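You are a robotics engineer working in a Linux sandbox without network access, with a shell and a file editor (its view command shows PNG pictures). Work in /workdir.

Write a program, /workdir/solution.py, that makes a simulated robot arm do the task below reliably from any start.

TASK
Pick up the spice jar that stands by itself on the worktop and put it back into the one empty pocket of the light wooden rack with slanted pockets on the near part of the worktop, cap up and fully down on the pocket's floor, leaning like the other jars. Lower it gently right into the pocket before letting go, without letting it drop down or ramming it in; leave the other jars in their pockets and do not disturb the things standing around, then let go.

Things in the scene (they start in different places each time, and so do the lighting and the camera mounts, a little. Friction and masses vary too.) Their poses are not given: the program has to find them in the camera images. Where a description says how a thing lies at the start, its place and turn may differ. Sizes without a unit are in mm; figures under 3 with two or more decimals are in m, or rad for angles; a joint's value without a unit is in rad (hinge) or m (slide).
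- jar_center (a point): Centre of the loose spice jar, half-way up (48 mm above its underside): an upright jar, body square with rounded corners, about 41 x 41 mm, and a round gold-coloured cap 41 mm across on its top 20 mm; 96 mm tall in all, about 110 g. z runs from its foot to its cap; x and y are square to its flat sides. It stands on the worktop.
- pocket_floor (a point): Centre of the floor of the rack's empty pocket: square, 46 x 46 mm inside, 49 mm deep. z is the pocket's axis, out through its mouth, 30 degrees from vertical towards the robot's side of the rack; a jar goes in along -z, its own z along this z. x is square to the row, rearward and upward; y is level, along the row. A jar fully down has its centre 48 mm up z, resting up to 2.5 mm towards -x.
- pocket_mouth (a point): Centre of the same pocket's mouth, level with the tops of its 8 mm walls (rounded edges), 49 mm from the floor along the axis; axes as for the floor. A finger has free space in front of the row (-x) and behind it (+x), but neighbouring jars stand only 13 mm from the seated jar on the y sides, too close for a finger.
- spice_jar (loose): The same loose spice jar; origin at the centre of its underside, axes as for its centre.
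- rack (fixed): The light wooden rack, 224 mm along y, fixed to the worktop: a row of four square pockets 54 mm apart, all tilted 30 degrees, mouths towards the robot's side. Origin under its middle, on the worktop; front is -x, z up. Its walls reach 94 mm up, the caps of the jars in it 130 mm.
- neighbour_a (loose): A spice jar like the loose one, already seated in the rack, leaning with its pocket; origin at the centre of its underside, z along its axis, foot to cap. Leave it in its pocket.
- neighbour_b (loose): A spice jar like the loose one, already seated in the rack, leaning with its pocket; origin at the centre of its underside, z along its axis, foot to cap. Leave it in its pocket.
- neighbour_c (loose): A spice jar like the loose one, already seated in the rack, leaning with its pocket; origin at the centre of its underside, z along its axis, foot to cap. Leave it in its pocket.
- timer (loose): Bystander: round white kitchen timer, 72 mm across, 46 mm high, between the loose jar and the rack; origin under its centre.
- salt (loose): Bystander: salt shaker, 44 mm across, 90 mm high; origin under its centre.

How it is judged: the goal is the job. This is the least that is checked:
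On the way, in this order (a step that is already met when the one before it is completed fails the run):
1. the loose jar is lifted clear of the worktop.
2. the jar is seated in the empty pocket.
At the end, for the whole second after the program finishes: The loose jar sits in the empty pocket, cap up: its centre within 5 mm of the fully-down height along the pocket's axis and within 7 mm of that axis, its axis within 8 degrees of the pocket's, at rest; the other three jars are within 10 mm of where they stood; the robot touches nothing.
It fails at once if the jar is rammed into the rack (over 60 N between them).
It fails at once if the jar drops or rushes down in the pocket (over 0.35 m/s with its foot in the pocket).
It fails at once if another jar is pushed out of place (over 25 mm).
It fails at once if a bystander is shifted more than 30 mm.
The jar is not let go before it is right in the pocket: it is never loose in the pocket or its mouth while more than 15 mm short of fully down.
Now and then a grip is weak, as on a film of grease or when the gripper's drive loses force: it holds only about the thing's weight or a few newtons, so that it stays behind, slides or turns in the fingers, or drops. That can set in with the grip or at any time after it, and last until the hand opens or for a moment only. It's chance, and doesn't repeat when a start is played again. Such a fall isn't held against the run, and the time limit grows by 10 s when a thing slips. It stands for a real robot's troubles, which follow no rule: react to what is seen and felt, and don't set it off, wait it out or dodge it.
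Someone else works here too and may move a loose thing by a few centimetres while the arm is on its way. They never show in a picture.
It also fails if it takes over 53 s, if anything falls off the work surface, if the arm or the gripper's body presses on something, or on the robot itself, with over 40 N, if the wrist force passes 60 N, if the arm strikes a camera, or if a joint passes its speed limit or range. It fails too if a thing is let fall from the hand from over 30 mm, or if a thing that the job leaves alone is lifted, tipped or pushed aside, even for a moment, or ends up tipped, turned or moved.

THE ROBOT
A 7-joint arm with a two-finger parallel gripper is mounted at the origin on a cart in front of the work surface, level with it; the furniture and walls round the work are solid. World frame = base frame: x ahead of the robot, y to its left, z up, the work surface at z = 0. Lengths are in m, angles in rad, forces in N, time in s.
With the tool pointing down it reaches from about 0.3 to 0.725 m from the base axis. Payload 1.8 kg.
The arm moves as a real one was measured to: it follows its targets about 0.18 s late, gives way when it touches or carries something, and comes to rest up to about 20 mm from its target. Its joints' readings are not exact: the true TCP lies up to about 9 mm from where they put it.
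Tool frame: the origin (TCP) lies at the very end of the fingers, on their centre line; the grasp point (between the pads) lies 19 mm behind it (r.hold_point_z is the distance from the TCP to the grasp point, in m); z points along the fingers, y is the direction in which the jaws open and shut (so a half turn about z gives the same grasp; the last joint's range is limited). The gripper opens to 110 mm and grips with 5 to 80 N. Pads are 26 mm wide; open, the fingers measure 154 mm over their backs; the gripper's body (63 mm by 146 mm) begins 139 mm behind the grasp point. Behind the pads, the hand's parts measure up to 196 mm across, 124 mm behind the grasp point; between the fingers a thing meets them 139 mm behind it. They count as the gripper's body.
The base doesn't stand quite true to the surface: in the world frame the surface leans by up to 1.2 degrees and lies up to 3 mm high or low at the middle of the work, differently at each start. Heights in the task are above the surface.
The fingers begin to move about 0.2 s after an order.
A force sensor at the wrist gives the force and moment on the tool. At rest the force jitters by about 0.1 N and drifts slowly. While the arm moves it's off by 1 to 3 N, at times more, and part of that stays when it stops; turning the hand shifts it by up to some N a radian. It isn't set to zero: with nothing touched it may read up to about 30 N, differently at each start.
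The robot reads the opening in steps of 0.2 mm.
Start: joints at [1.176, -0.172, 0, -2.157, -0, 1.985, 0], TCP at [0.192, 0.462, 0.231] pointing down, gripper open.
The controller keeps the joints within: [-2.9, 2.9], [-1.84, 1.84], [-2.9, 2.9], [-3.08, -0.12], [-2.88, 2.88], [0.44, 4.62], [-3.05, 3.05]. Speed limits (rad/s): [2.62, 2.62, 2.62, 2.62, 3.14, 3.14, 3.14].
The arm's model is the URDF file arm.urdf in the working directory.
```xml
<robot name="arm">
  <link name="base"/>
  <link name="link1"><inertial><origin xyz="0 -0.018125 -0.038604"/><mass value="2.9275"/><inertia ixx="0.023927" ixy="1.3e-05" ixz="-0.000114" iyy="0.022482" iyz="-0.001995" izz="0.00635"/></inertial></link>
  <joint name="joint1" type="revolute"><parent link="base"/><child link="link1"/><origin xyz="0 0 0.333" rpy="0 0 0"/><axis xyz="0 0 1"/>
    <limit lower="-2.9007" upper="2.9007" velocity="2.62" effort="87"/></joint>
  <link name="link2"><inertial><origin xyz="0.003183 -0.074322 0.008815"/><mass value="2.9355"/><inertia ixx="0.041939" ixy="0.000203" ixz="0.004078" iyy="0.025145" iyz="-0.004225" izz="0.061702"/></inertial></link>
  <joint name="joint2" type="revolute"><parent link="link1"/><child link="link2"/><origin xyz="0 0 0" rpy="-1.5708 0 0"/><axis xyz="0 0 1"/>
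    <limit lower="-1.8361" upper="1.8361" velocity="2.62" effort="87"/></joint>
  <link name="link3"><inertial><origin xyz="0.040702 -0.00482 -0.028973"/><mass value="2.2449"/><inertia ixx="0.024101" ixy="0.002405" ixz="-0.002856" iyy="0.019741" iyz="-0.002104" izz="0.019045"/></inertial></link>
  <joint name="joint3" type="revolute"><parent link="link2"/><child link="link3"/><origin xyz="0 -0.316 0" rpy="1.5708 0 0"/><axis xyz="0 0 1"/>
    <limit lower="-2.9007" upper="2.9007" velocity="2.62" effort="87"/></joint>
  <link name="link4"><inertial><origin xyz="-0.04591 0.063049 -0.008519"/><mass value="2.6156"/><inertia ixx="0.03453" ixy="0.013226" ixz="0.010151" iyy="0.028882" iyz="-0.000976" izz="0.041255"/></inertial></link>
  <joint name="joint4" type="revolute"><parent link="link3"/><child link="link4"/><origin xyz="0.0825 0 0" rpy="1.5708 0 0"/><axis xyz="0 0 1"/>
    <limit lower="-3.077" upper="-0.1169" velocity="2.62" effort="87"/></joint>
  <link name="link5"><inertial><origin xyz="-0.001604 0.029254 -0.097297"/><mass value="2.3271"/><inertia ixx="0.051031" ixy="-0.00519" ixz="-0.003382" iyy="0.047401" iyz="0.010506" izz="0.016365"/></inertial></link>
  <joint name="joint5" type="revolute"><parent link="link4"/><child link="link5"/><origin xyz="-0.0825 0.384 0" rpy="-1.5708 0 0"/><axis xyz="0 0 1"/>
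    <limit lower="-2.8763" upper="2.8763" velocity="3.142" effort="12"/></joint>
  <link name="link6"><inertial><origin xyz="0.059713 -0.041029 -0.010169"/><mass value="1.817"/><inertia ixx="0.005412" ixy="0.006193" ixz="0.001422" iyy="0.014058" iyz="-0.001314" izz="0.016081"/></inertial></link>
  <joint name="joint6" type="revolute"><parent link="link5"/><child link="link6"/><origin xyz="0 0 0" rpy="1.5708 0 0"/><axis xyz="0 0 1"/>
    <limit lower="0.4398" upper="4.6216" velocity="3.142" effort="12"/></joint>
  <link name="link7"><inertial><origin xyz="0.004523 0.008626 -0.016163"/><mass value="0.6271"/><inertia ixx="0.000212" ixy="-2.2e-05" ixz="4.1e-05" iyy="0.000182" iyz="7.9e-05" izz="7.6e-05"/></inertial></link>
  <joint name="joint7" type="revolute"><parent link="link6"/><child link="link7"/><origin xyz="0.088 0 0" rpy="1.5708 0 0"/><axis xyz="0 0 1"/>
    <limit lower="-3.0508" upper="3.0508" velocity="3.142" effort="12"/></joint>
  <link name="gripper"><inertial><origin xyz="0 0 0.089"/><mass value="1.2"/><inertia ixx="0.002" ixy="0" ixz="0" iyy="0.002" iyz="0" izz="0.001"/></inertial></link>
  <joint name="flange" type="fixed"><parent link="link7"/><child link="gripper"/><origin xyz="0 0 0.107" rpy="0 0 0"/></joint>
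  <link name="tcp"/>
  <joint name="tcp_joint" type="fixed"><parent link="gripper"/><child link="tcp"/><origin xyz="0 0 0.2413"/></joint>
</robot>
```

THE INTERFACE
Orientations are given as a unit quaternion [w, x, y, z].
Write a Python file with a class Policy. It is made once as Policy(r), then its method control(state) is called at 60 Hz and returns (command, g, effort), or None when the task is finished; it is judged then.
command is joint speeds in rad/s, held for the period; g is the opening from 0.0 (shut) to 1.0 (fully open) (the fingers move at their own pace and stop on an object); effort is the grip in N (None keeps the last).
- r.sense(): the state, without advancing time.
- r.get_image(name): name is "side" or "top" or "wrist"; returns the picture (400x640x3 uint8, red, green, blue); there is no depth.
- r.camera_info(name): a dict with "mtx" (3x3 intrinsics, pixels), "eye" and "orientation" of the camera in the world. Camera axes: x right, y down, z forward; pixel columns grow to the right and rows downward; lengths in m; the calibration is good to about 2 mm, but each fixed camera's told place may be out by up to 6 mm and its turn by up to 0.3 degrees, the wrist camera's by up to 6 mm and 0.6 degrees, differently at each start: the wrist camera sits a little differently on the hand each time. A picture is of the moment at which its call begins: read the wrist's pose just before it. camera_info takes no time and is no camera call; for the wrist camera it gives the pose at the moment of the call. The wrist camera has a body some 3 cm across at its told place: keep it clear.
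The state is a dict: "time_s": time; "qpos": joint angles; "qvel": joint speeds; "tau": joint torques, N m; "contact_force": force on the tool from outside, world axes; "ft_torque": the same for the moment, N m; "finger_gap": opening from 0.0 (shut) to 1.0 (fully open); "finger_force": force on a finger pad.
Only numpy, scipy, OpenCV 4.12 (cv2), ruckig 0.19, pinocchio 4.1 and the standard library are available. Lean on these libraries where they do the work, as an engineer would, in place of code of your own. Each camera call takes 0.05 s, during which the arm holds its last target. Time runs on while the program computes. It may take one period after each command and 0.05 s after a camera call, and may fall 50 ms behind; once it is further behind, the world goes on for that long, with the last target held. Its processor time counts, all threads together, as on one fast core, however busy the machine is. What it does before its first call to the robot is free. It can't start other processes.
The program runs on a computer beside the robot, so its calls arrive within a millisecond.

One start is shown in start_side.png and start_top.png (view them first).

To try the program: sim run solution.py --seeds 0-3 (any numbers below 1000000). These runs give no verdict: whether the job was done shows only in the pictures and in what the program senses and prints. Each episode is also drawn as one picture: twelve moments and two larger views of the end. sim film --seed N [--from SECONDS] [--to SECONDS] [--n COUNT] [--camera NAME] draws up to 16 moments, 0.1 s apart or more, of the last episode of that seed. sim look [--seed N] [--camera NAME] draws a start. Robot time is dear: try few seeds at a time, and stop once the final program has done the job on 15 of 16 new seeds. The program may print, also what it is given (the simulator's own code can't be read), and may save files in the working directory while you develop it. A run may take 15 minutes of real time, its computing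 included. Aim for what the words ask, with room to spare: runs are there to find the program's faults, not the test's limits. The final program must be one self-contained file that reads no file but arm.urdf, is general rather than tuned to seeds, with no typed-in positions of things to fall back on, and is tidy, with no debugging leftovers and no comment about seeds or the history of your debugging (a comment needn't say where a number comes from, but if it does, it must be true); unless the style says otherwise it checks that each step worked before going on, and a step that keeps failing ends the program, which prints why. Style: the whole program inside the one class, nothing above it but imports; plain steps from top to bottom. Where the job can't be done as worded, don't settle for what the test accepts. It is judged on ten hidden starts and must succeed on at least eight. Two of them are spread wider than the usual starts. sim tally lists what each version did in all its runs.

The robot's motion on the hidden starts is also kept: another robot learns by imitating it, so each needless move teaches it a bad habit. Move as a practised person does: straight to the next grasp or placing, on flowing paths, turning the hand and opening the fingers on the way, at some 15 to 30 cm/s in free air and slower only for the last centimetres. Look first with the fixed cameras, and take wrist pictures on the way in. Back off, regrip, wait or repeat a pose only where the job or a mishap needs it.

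View /workdir/start_side.png

View /workdir/start_top.png

```bash
cd /workdir; ls -la; sim --help; sim run --help; sim look --help; sim film --help; nproc; python3 -c "import matplotlib; print('mpl')"
```

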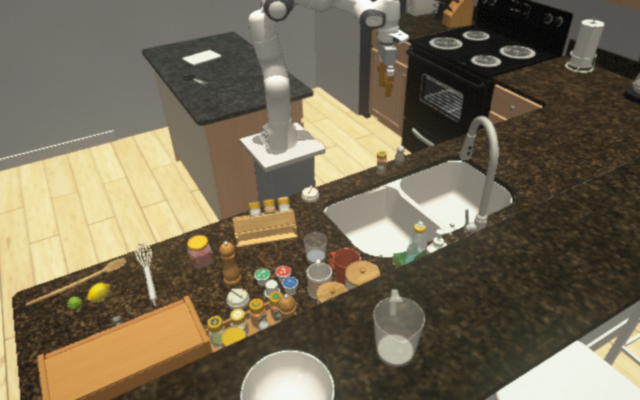

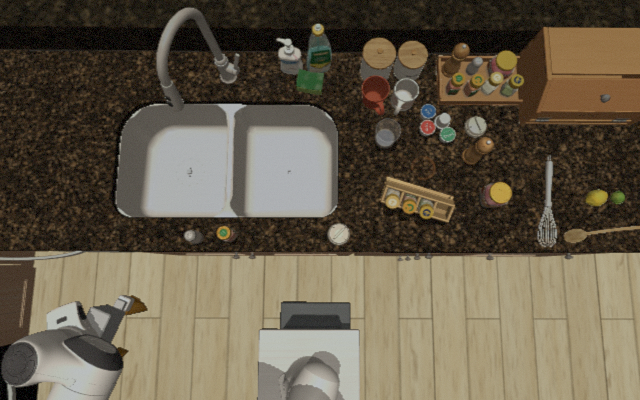

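```text
total 820
drwxr-xr-x  3 agent agent   4096 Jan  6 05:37 .
drwxr-xr-x 23 root  root    4096 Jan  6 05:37 ..
-rw-r--r--  1 agent agent   3548 Jan  1  1970 arm.urdf
drwxr-xr-x  2 agent agent   4096 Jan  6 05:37 pics
-rw-r--r--  1 agent agent 371153 Jan  1  1970 start_side.png
-rw-r--r--  1 agent agent 450106 Jan  1  1970 start_top.png
usage: sim [-h] {run,look,film,tally} ...

positional arguments:
  {run,look,film,tally}

options:
  -h, --help            show this help message and exit
usage: sim run [-h] [--seeds SEEDS] [--film] program

positional arguments:
  program

options:
  -h, --help     show this help message and exit
  --seeds SEEDS
  --film
usage: sim look [-h] [--seed SEED] [--camera CAMERA]

options:
  -h, --help       show this help message and exit
  --seed SEED
  --camera CAMERA
usage: sim film [-h] [--seed SEED] [--from START] [--to STOP] [--n N]
                [--camera CAMERA]

options:
  -h, --help       show this help message and exit
  --seed SEED
  --from START
  --to STOP
  --n N
  --camera CAMERA
4
Traceback (most recent call last):
  File "<string>", line 1, in <module>
    import matplotlib; print('mpl')
    ^^^^^^^^^^^^^^^^^
ModuleNotFoundError: No module named 'matplotlib'
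```

```bash
cd /workdir; for s in 0 1 2 3 4 5; do sim look --seed $s --camera top; done; sim look --seed 0 --camera wrist; sim look --seed 0; ls pics; sim tally
```

```text
picture: /workdir/pics/look_1.png
picture: /workdir/pics/look_2.png
picture: /workdir/pics/look_3.png
picture: /workdir/pics/look_4.png
picture: /workdir/pics/look_5.png
picture: /workdir/pics/look_6.png
picture: /workdir/pics/look_7.png
picture: /workdir/pics/look_8.png
look_1.png
look_2.png
look_3.png
look_4.png
look_5.png
look_6.png
look_7.png
look_8.png
no runs yet
```

```bash
cd /workdir; python3 -c "
import cv2,numpy as np
ims=[cv2.imread(f'pics/look_{i}.png') for i in range(1,9)]
print([i.shape for i in ims])
cv2.imwrite('m.png',np.vstack([np.hstack(ims[i:i+2]) for i in (0,2,4)]))
"
```

View /workdir/m.png

View /workdir/pics/look_7.png

```text
[(400, 640, 3), (400, 640, 3), (400, 640, 3), (400, 640, 3), (400, 640, 3), (400, 640, 3), (400, 640, 3), (400, 640, 3)]
```

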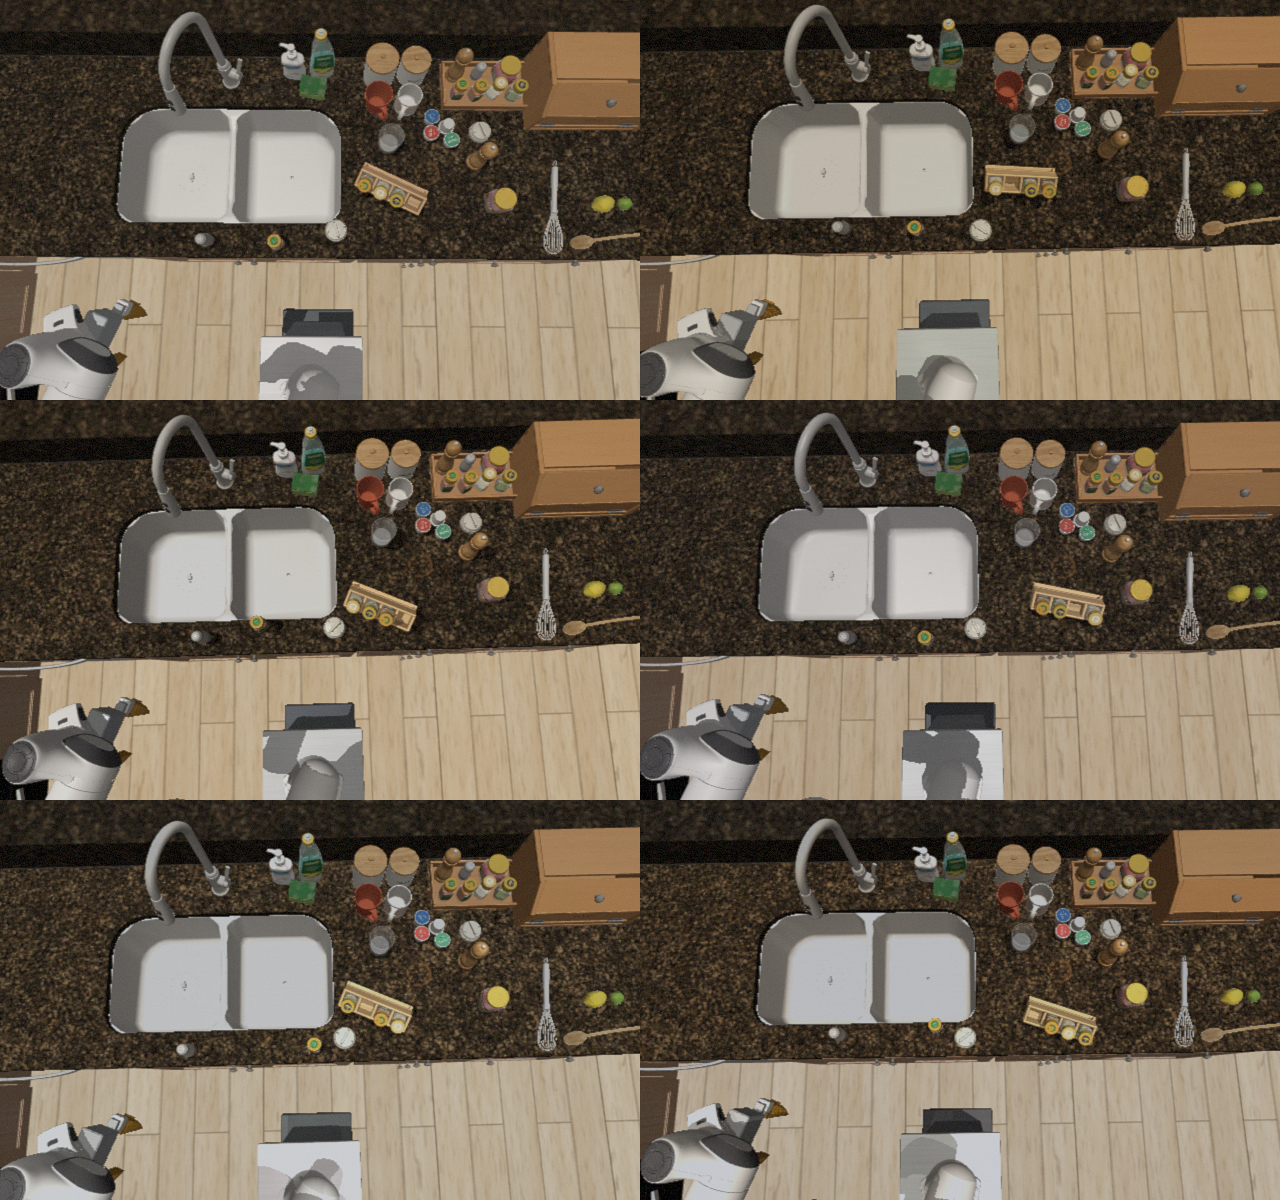

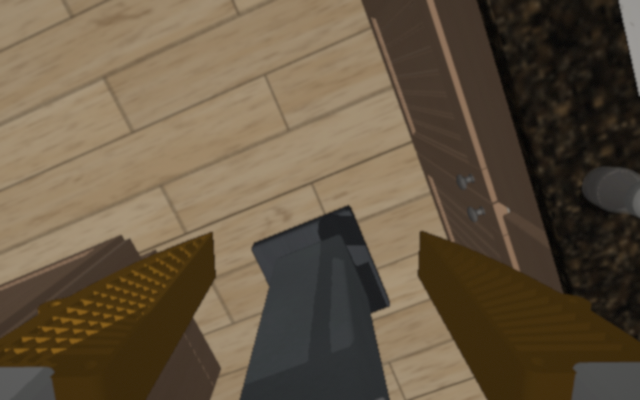

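```bash
cd /workdir; mkdir -p d; cat > probe0.py <<'E'
import numpy as np, pickle, time, os, glob
class Policy:
    def __init__(s,r):
        s.r=r
        d={'state':r.sense(),'hold':r.hold_point_z}
        for n in ('top','side','wrist'):
            d[n+'_info']=r.camera_info(n); d[n]=r.get_image(n)
        k=len(glob.glob('d/s*.pkl'))
        pickle.dump(d,open(f'd/s{k}.pkl','wb'))
        if k==0:
            print({k:v for k,v in d.items() if k not in('top','side','wrist')}); print(dir(r))
    def control(s,st): return None
E
sim run probe0.py --seeds 0-11; ls d pics
```

```text
seed 0: ran (1.45 s)
  peaks (forces smoothed over 0.04 s; joint_speed as a share of its limit): {'wrist_N': 0.05, 'joint_speed': 0.0}
  printed:
    {'state': {'time_s': 0.0, 'qpos': array([ 1.17598809e+00, -1.69195338e-01,  1.79446286e-05, -2.15704955e+00,
           -1.44462611e-08,  1.98513663e+00,  2.26345223e-05]), 'qvel': array([-0.0026167 , -0.00107329, -0.00241999, -0.00044135,  0.00101723,
            0.00391205,  0.00041442]), 'tau': array([ -0.13026579, -27.70952115,  -0.31205273,  25.29853611,
             0.73214924,   2.65412976,   0.07442824]), 'contact_force': array([  6.85397995,  13.21121906, -22.13120693]), 'ft_torque': array([ 0.32213689, -0.41470858, -0.15004726]), 'finger_force': 0.0, 'finger_gap': 1.0004524886877828}, 'hold': 0.0189, 'top_info': {'mtx': array([[420.07949634,   0.        , 329.22552898],
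           [  0.        , 420.07949634, 201.576439  ],
           [  0.        ,   0.        ,   1.        ]]), 'eye': array([ 0.34878383, -0.06684289,  1.37427698]), 'orientation': array([-0.06319417,  0.70519996, -0.703897  ,  0.05682013])}, 'side_info': {'mtx': array([[493.52256644,   0.        , 322.2990899 ],
           [  0.        , 493.52256644, 194.43891478],
           [  0.        ,   0.        ,   1.        ]]), 'eye': array([ 1.87085176, -0.8354284 ,  1.19924499]), 'orientation': array([-0.39059385,  0.77219925,  0.44583838, -0.22885128])}, 'wrist_info': {'mtx': array([[429.19621836,   0.        , 321.77714721],
           [  0.        , 429.19621836, 202.08171772],
           [  0.        ,   0.        ,   1.        ]]), 'eye': array([0.22527951, 0.53167974, 0.45028182]), 'orientation': array([ 0.11857836,  0.97346695, -0.194284  , -0.02355838])}}
    ['PlanningError', '__class__', '__delattr__', '__dict__', '__dir__', '__doc__', '__eq__', '__format__', '__ge__', '__getattribute__', '__getstate__', '__gt__', '__hash__', '__init__', '__init_subclass__', '__le__', '__lt__', '__module__', '__ne__', '__new__', '__reduce__', '__reduce_ex__', '__repr__', '__setattr__', '__sizeof__', '__str__', '__subclasshook__', '__weakref__', 'camera_info', 'get_image', 'hold_point_z', 'sense']
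seed 1: ran (1.45 s)
  peaks (forces smoothed over 0.04 s; joint_speed as a share of its limit): {'wrist_N': 0.04, 'joint_speed': 0.0}
seed 2: ran (1.45 s)
  peaks (forces smoothed over 0.04 s; joint_speed as a share of its limit): {'wrist_N': 0.04, 'joint_speed': 0.0}
seed 3: ran (1.45 s)
  peaks (forces smoothed over 0.04 s; joint_speed as a share of its limit): {'wrist_N': 0.05, 'joint_speed': 0.0}
seed 4: ran (1.45 s)
  peaks (forces smoothed over 0.04 s; joint_speed as a share of its limit): {'wrist_N': 0.05, 'joint_speed': 0.0}
seed 5: ran (1.45 s)
  peaks (forces smoothed over 0.04 s; joint_speed as a share of its limit): {'wrist_N': 0.06, 'joint_speed': 0.0}
seed 6: ran (1.45 s)
  peaks (forces smoothed over 0.04 s; joint_speed as a share of its limit): {'wrist_N': 0.05, 'joint_speed': 0.0}
seed 7: ran (1.45 s)
  peaks (forces smoothed over 0.04 s; joint_speed as a share of its limit): {'wrist_N': 0.04, 'joint_speed': 0.0}
seed 8: ran (1.45 s)
  peaks (forces smoothed over 0.04 s; joint_speed as a share of its limit): {'wrist_N': 0.05, 'joint_speed': 0.0}
seed 9: ran (1.45 s)
  peaks (forces smoothed over 0.04 s; joint_speed as a share of its limit): {'wrist_N': 0.05, 'joint_speed': 0.0}
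seed 10: ran (1.45 s)
  peaks (forces smoothed over 0.04 s; joint_speed as a share of its limit): {'wrist_N': 0.05, 'joint_speed': 0.0}
seed 11: ran (1.45 s)
  peaks (forces smoothed over 0.04 s; joint_speed as a share of its limit): {'wrist_N': 0.04, 'joint_speed': 0.0}
12 run
d:
s0.pkl
s1.pkl
s10.pkl
s11.pkl
s2.pkl
s3.pkl
s4.pkl
s5.pkl
s6.pkl
s7.pkl
s8.pkl
s9.pkl

pics:
look_1.png
look_2.png
look_3.png
look_4.png
look_5.png
look_6.png
look_7.png
look_8.png
```

```bash
cd /workdir; cat > u.py <<'E'
import numpy as np, cv2, pickle, pinocchio as pin
from scipy.spatial.transform import Rotation as Rot
np.set_printoptions(precision=4,suppress=True,linewidth=150)
def load(p): return pickle.load(open(p,'rb'))
def Rq(q): return Rot.from_quat([q[1],q[2],q[3],q[0]]).as_matrix()
def proj(info,P):
    c=(np.asarray(P)-info['eye'])@Rq(info['orientation']); u=c@info['mtx'].T; return u[...,:2]/u[...,2:]
def back(info,uv,z):
    d=Rq(info['orientation'])@np.linalg.solve(info['mtx'],[uv[0],uv[1],1]); return info['eye']+d*(z-info['eye'][2])/d[2]
model=pin.buildModelFromUrdf('arm.urdf'); data=model.createData(); fid=model.getFrameId('tcp')
def fk(q):
    pin.framesForwardKinematics(model,data,np.array(q)); return data.oMf[fid].translation.copy(),data.oMf[fid].rotation.copy()
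def save(n,im): cv2.imwrite(n,im[...,::-1])
def grid(ims,n):
    while len(ims)%n: ims.append(ims[0]*0)
    return np.vstack([np.hstack(ims[i:i+n]) for i in range(0,len(ims),n)])
E
python3 -c "
from u import *
a=[];b=[]
for k in range(12):
    d=load(f'd/s{k}.pkl')
    a.append(cv2.resize(d['top'][150:270,170:490],None,fx=3,fy=3,interpolation=cv2.INTER_CUBIC))
    b.append(cv2.resize(d['side'][130:260,200:440],None,fx=3,fy=3,interpolation=cv2.INTER_CUBIC))
    p,R=fk(d['state']['qpos']); w=d['wrist_info']
    print(R.T@(w['eye']-p),Rot.from_matrix(R.T@Rq(w['orientation'])).as_euler('ZXY',True),w['mtx'][0],d['top_info']['eye'],d['side_info']['eye'])
print(p,R,R.T@Rq(w['orientation']))
save('m.png',grid(a,2));save('m2.png',grid(b[:6],2))
d=load('d/s0.pkl');i=d['top_info']
for uv,z in [((274,241),.096),((392,190),.1),((335,231),.046),((204,240),.09),((230,222),0),((230,260),0),((178,105),.25),((180,15),.35)]: print(back(i,uv,z))
"
```

View /workdir/m.png

View /workdir/m2.png

```text
[ 0.0772  0.0035 -0.2208] [ 89.9541 -13.7319   0.0127] [429.1962   0.     321.7771] [ 0.3488 -0.0668  1.3743] [ 1.8709 -0.8354  1.1992]
[ 0.0772  0.0035 -0.2208] [ 89.9544 -13.7328   0.0143] [429.1962   0.     321.7771] [ 0.3221 -0.0782  1.3839] [ 1.8456 -0.8316  1.2395]
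[ 0.0772  0.0035 -0.2208] [ 89.9554 -13.7325   0.0131] [429.1962   0.     321.7771] [ 0.3707 -0.0607  1.3701] [ 1.9082 -0.8157  1.2072]
[ 0.0771  0.0035 -0.2208] [ 89.9566 -13.7339   0.0122] [429.1962   0.     321.7771] [ 0.3294 -0.0891  1.3943] [ 1.8888 -0.839   1.2173]
[ 0.0772  0.0035 -0.2208] [ 89.957  -13.7312   0.0134] [429.1962   0.     321.7771] [ 0.3252 -0.0878  1.3927] [ 1.8994 -0.848   1.2   ]
[ 0.0772  0.0035 -0.2208] [ 89.9568 -13.7333   0.0133] [429.1962   0.     321.7771] [ 0.3663 -0.0592  1.3689] [ 1.8914 -0.8114  1.2193]
[ 0.0772  0.0034 -0.2208] [ 89.9545 -13.7343   0.012 ] [429.1962   0.     321.7771] [ 0.3524 -0.0874  1.3999] [ 1.8907 -0.8313  1.2106]
[ 0.0772  0.0034 -0.2208] [ 89.9545 -13.7303   0.0133] [429.1962   0.     321.7771] [ 0.3366 -0.0755  1.3631] [ 1.861  -0.8605  1.2007]
[ 0.0771  0.0034 -0.2208] [ 89.953  -13.735    0.0141] [429.1962   0.     321.7771] [ 0.3332 -0.0551  1.3867] [ 1.9074 -0.8119  1.2141]
[ 0.0771  0.0035 -0.2208] [ 89.9574 -13.736    0.0118] [429.1962   0.     321.7771] [ 0.341  -0.0587  1.3931] [ 1.9054 -0.8331  1.1991]
[ 0.0772  0.0035 -0.2208] [ 89.9558 -13.7318   0.0135] [429.1962   0.     321.7771] [ 0.3563 -0.0782  1.4017] [ 1.9013 -0.8108  1.1832]
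[ 0.0772  0.0035 -0.2208] [ 89.9551 -13.732    0.0137] [429.1962   0.     321.7771] [ 0.315  -0.0564  1.3602] [ 1.8662 -0.8167  1.2229]
[0.1922 0.4612 0.2297] [[ 0.3847  0.9231 -0.0011]
 [ 0.9231 -0.3847 -0.0025]
 [-0.0027 -0.     -1.    ]] [[ 0.0008 -0.9714 -0.2374]
 [ 1.      0.0008  0.0004]
 [-0.0002 -0.2374  0.9714]]
[0.4462 0.1127 0.096 ]
[ 0.6039 -0.2488  0.1   ]
[ 0.4821 -0.0731  0.046 ]
[0.4493 0.3282 0.09  ]
[0.5159 0.2731 0.    ]
[0.3917 0.2678 0.    ]
[0.8192 0.3733 0.25  ]
[1.0328 0.345  0.35  ]
```

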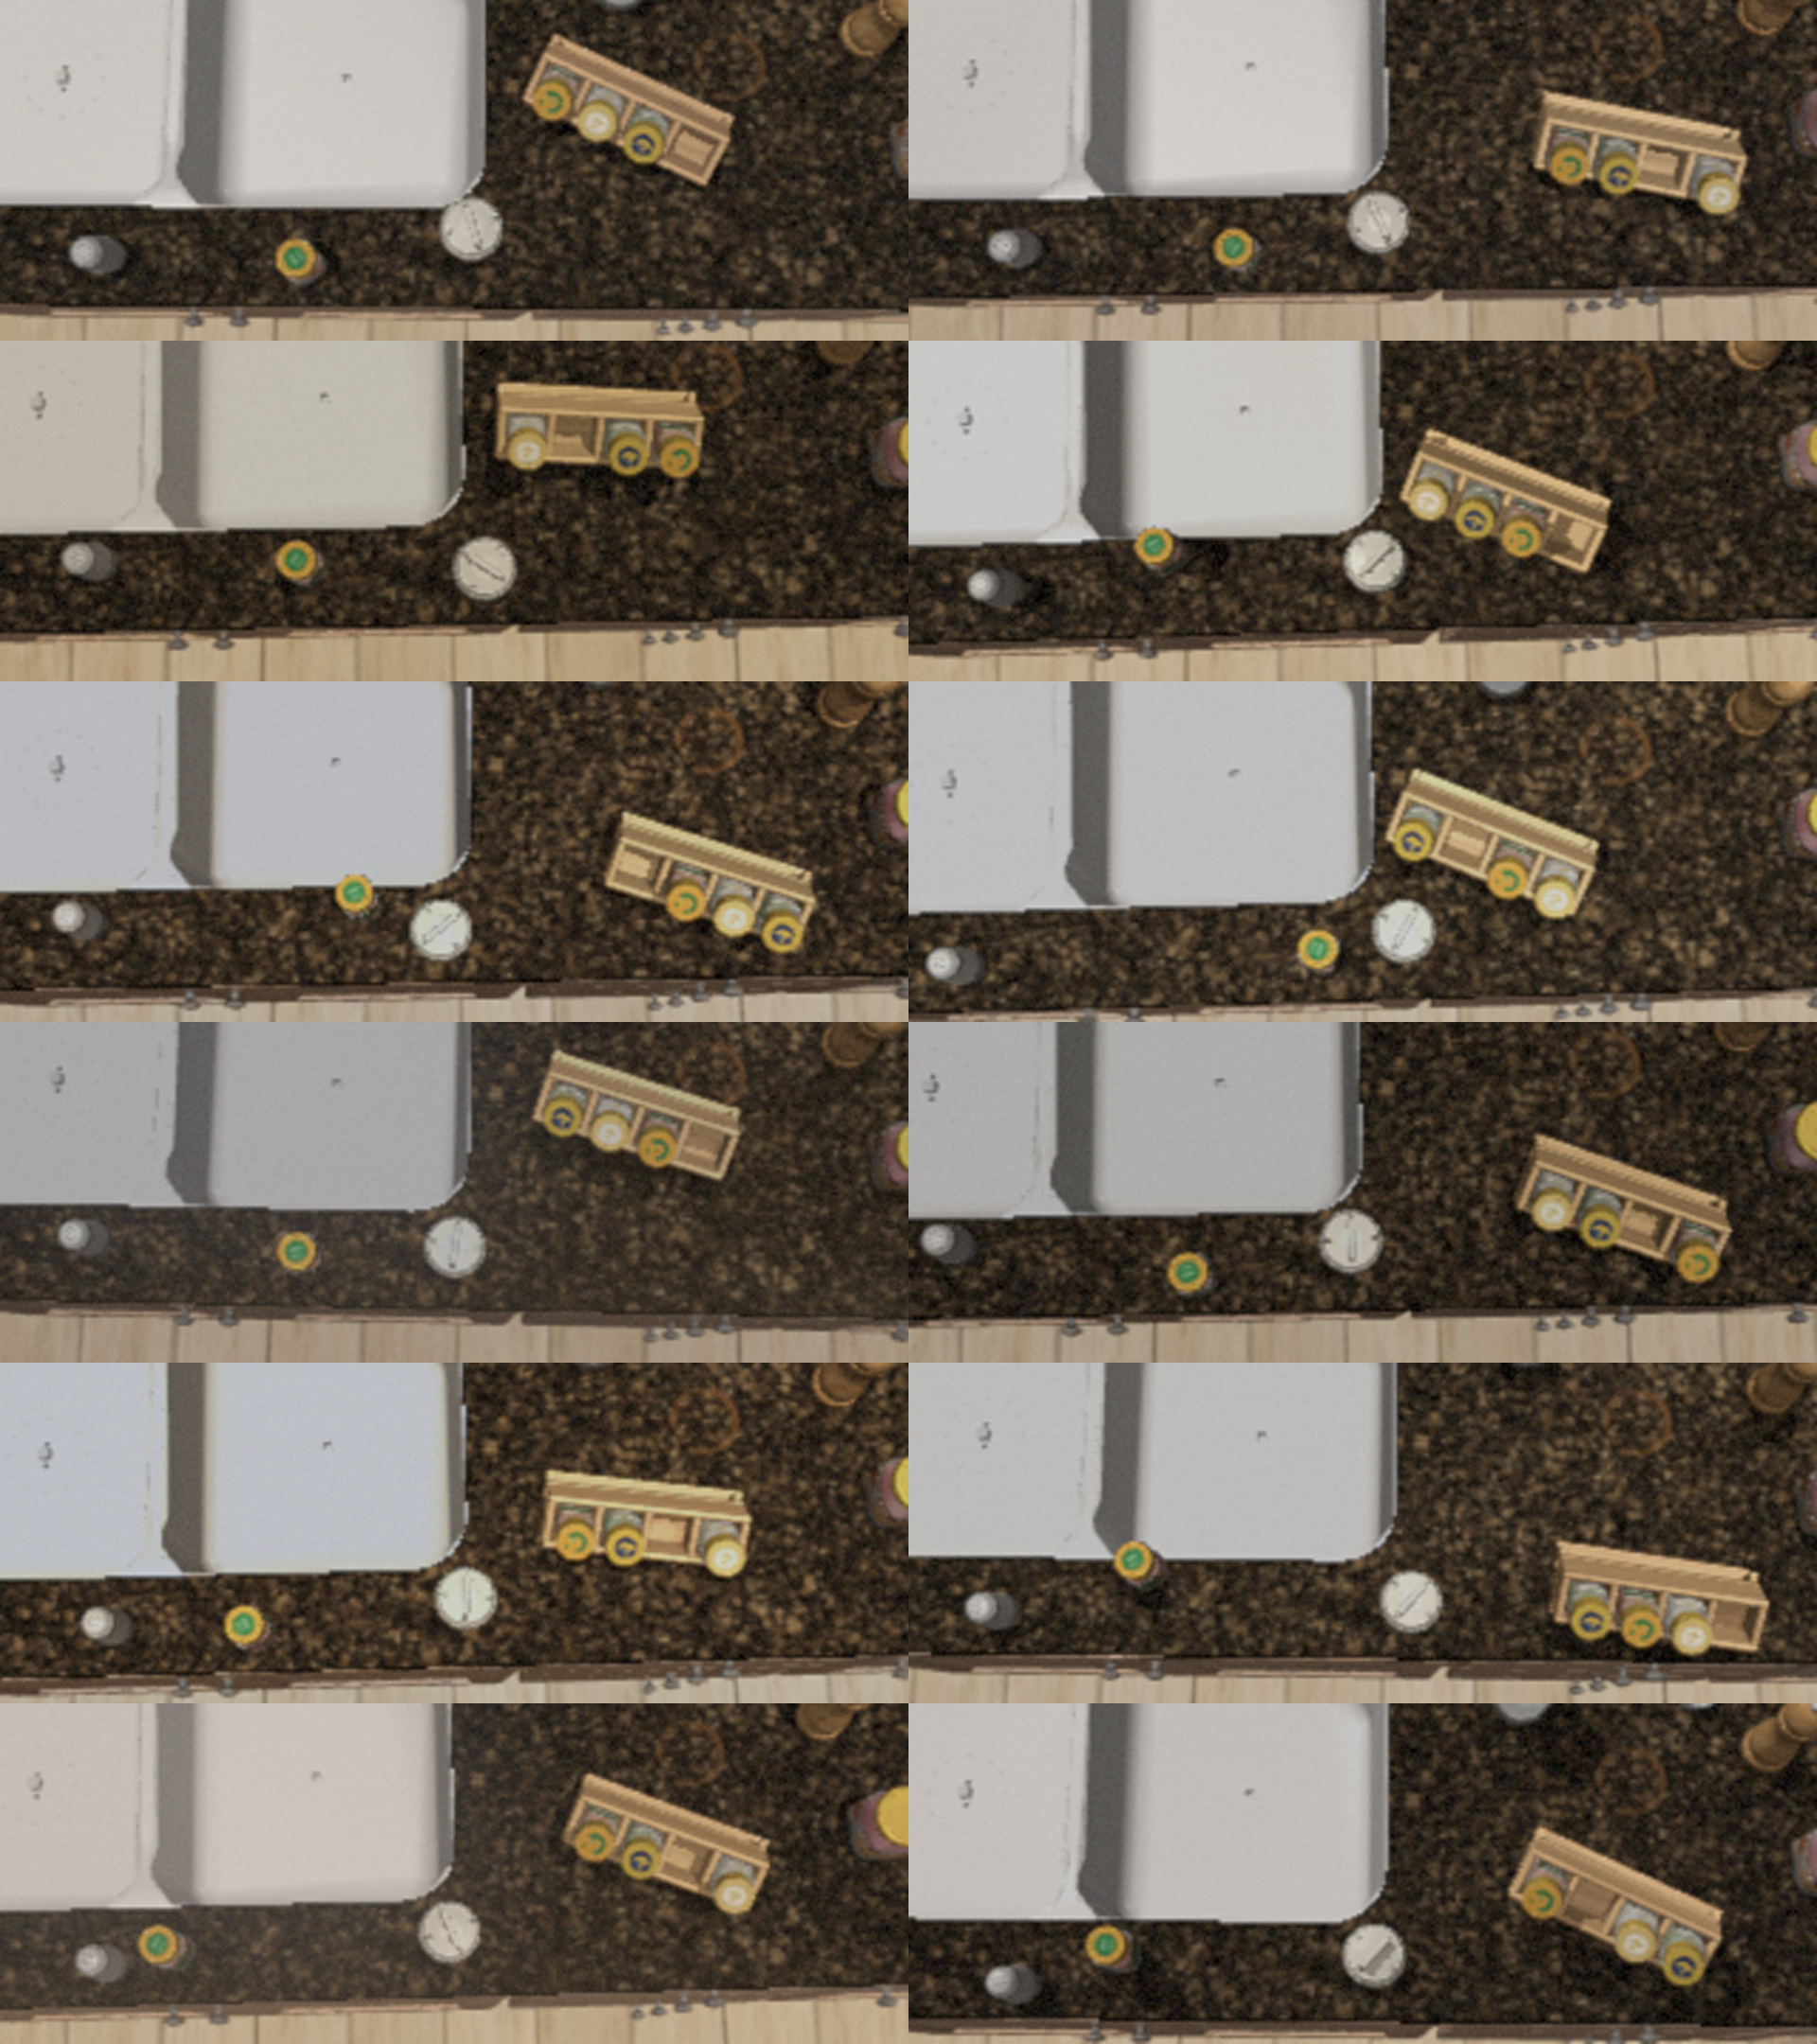

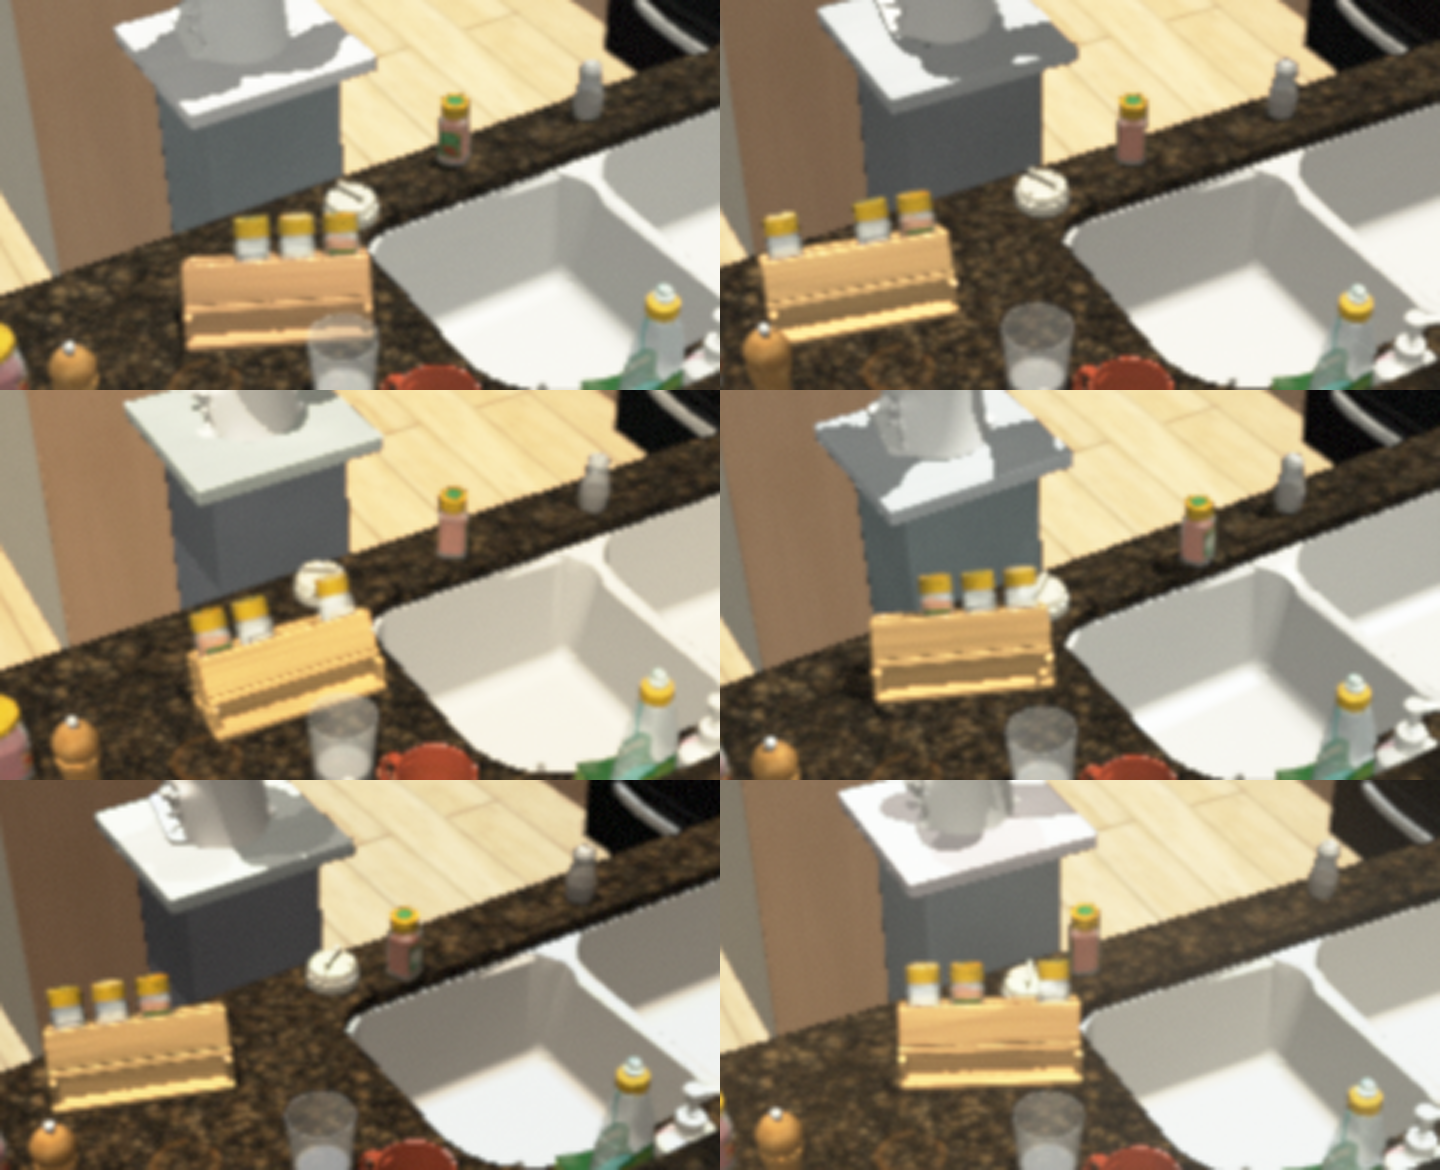

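```bash
cd /workdir; cat > t0.py <<'E'
from u import *
out=[]
for k in range(12):
    d=load(f'd/s{k}.pkl'); im=d['top']; i=d['top_info']
    hsv=cv2.cvtColor(im,cv2.COLOR_RGB2HSV)
    wood=cv2.inRange(hsv,(8,50,95),(35,255,255))
    gold=cv2.inRange(hsv,(14,150,90),(32,255,255))
    green=cv2.inRange(hsv,(45,80,60),(85,255,255))
    v=np.dstack([gold,green,wood])
    out.append(cv2.resize(v[130:270,170:490],None,fx=2,fy=2,interpolation=0))
    n,l,s,c=cv2.connectedComponentsWithStats(green)
    print(k,[(back(i,c[j],.096),s[j,4]) for j in range(1,n) if back(i,c[j],.096)[0]<.7 and s[j,4]>15])
    n,l,s,c=cv2.connectedComponentsWithStats(cv2.morphologyEx(wood,cv2.MORPH_CLOSE,np.ones((3,3))))
    for j in range(1,n):
        if .4<back(i,c[j],.08)[0]<.75 and s[j,4]>900:
            P=np.array([back(i,(x,y),.08)[:2] for y,x in zip(*np.nonzero(l==j))],np.float32)
            print('   ',cv2.minAreaRect(P))
save('m.png',grid(out,3))
E
python3 t0.py
```

View /workdir/m.png

```text
0 [(array([0.4478, 0.115 , 0.096 ]), np.int32(38))]
    ((0.6113789081573486, -0.2489444613456726), (0.22799654304981232, 0.094981849193573), 65.01966857910156)
1 [(array([0.4394, 0.0732, 0.096 ]), np.int32(38))]
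    ((0.5406926870346069, -0.3694723844528198), (0.24593564867973328, 0.11125466972589493), 73.2571792602539)
2 [(array([0.4625, 0.0987, 0.096 ]), np.int32(37))]
    ((0.598195493221283, -0.23149845004081726), (0.22779135406017303, 0.10758727043867111), 84.3450927734375)
3 [(array([0.4959, 0.1636, 0.096 ]), np.int32(32))]
    ((0.5300166010856628, -0.2261315882205963), (0.22725005447864532, 0.10538303107023239), 67.35181427001953)
4 [(array([0.4895, 0.0393, 0.096 ]), np.int32(32))]
    ((0.5009773373603821, -0.3579922914505005), (0.23210278153419495, 0.11754067242145538), 70.07025909423828)
5 [(array([ 0.4436, -0.0236,  0.096 ]), np.int32(32))]
    ((0.5501367449760437, -0.2206587791442871), (0.26638349890708923, 0.10025922954082489), 65.58457946777344)
6 [(array([0.4528, 0.0932, 0.096 ]), np.int32(31))]
    ((0.6143270134925842, -0.2840125262737274), (0.23124617338180542, 0.10144922882318497), 75.50532531738281)
7 [(array([0.4371, 0.0967, 0.096 ]), np.int32(37))]
    ((0.49906328320503235, -0.3734254837036133), (0.23248061537742615, 0.09894552826881409), 69.808837890625)
8 [(array([0.4415, 0.1538, 0.096 ]), np.int32(34))]
    ((0.5813462138175964, -0.28567904233932495), (0.26191025972366333, 0.18861006200313568), 86.23161315917969)
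9 [(array([0.5035, 0.2004, 0.096 ]), np.int32(32))]
    ((0.46533381938934326, -0.37207111716270447), (0.24762111902236938, 0.12051144242286682), 75.96821594238281)
10 [(array([0.4597, 0.2399, 0.096 ]), np.int32(25))]
    ((0.5563862919807434, -0.3274003267288208), (0.2287427932024002, 0.10295851528644562), 66.41497802734375)
11 [(array([0.4604, 0.208 , 0.096 ]), np.int32(36))]
    ((0.508908748626709, -0.3410182297229767), (0.23049631714820862, 0.09602945297956467), 64.54289245605469)
```

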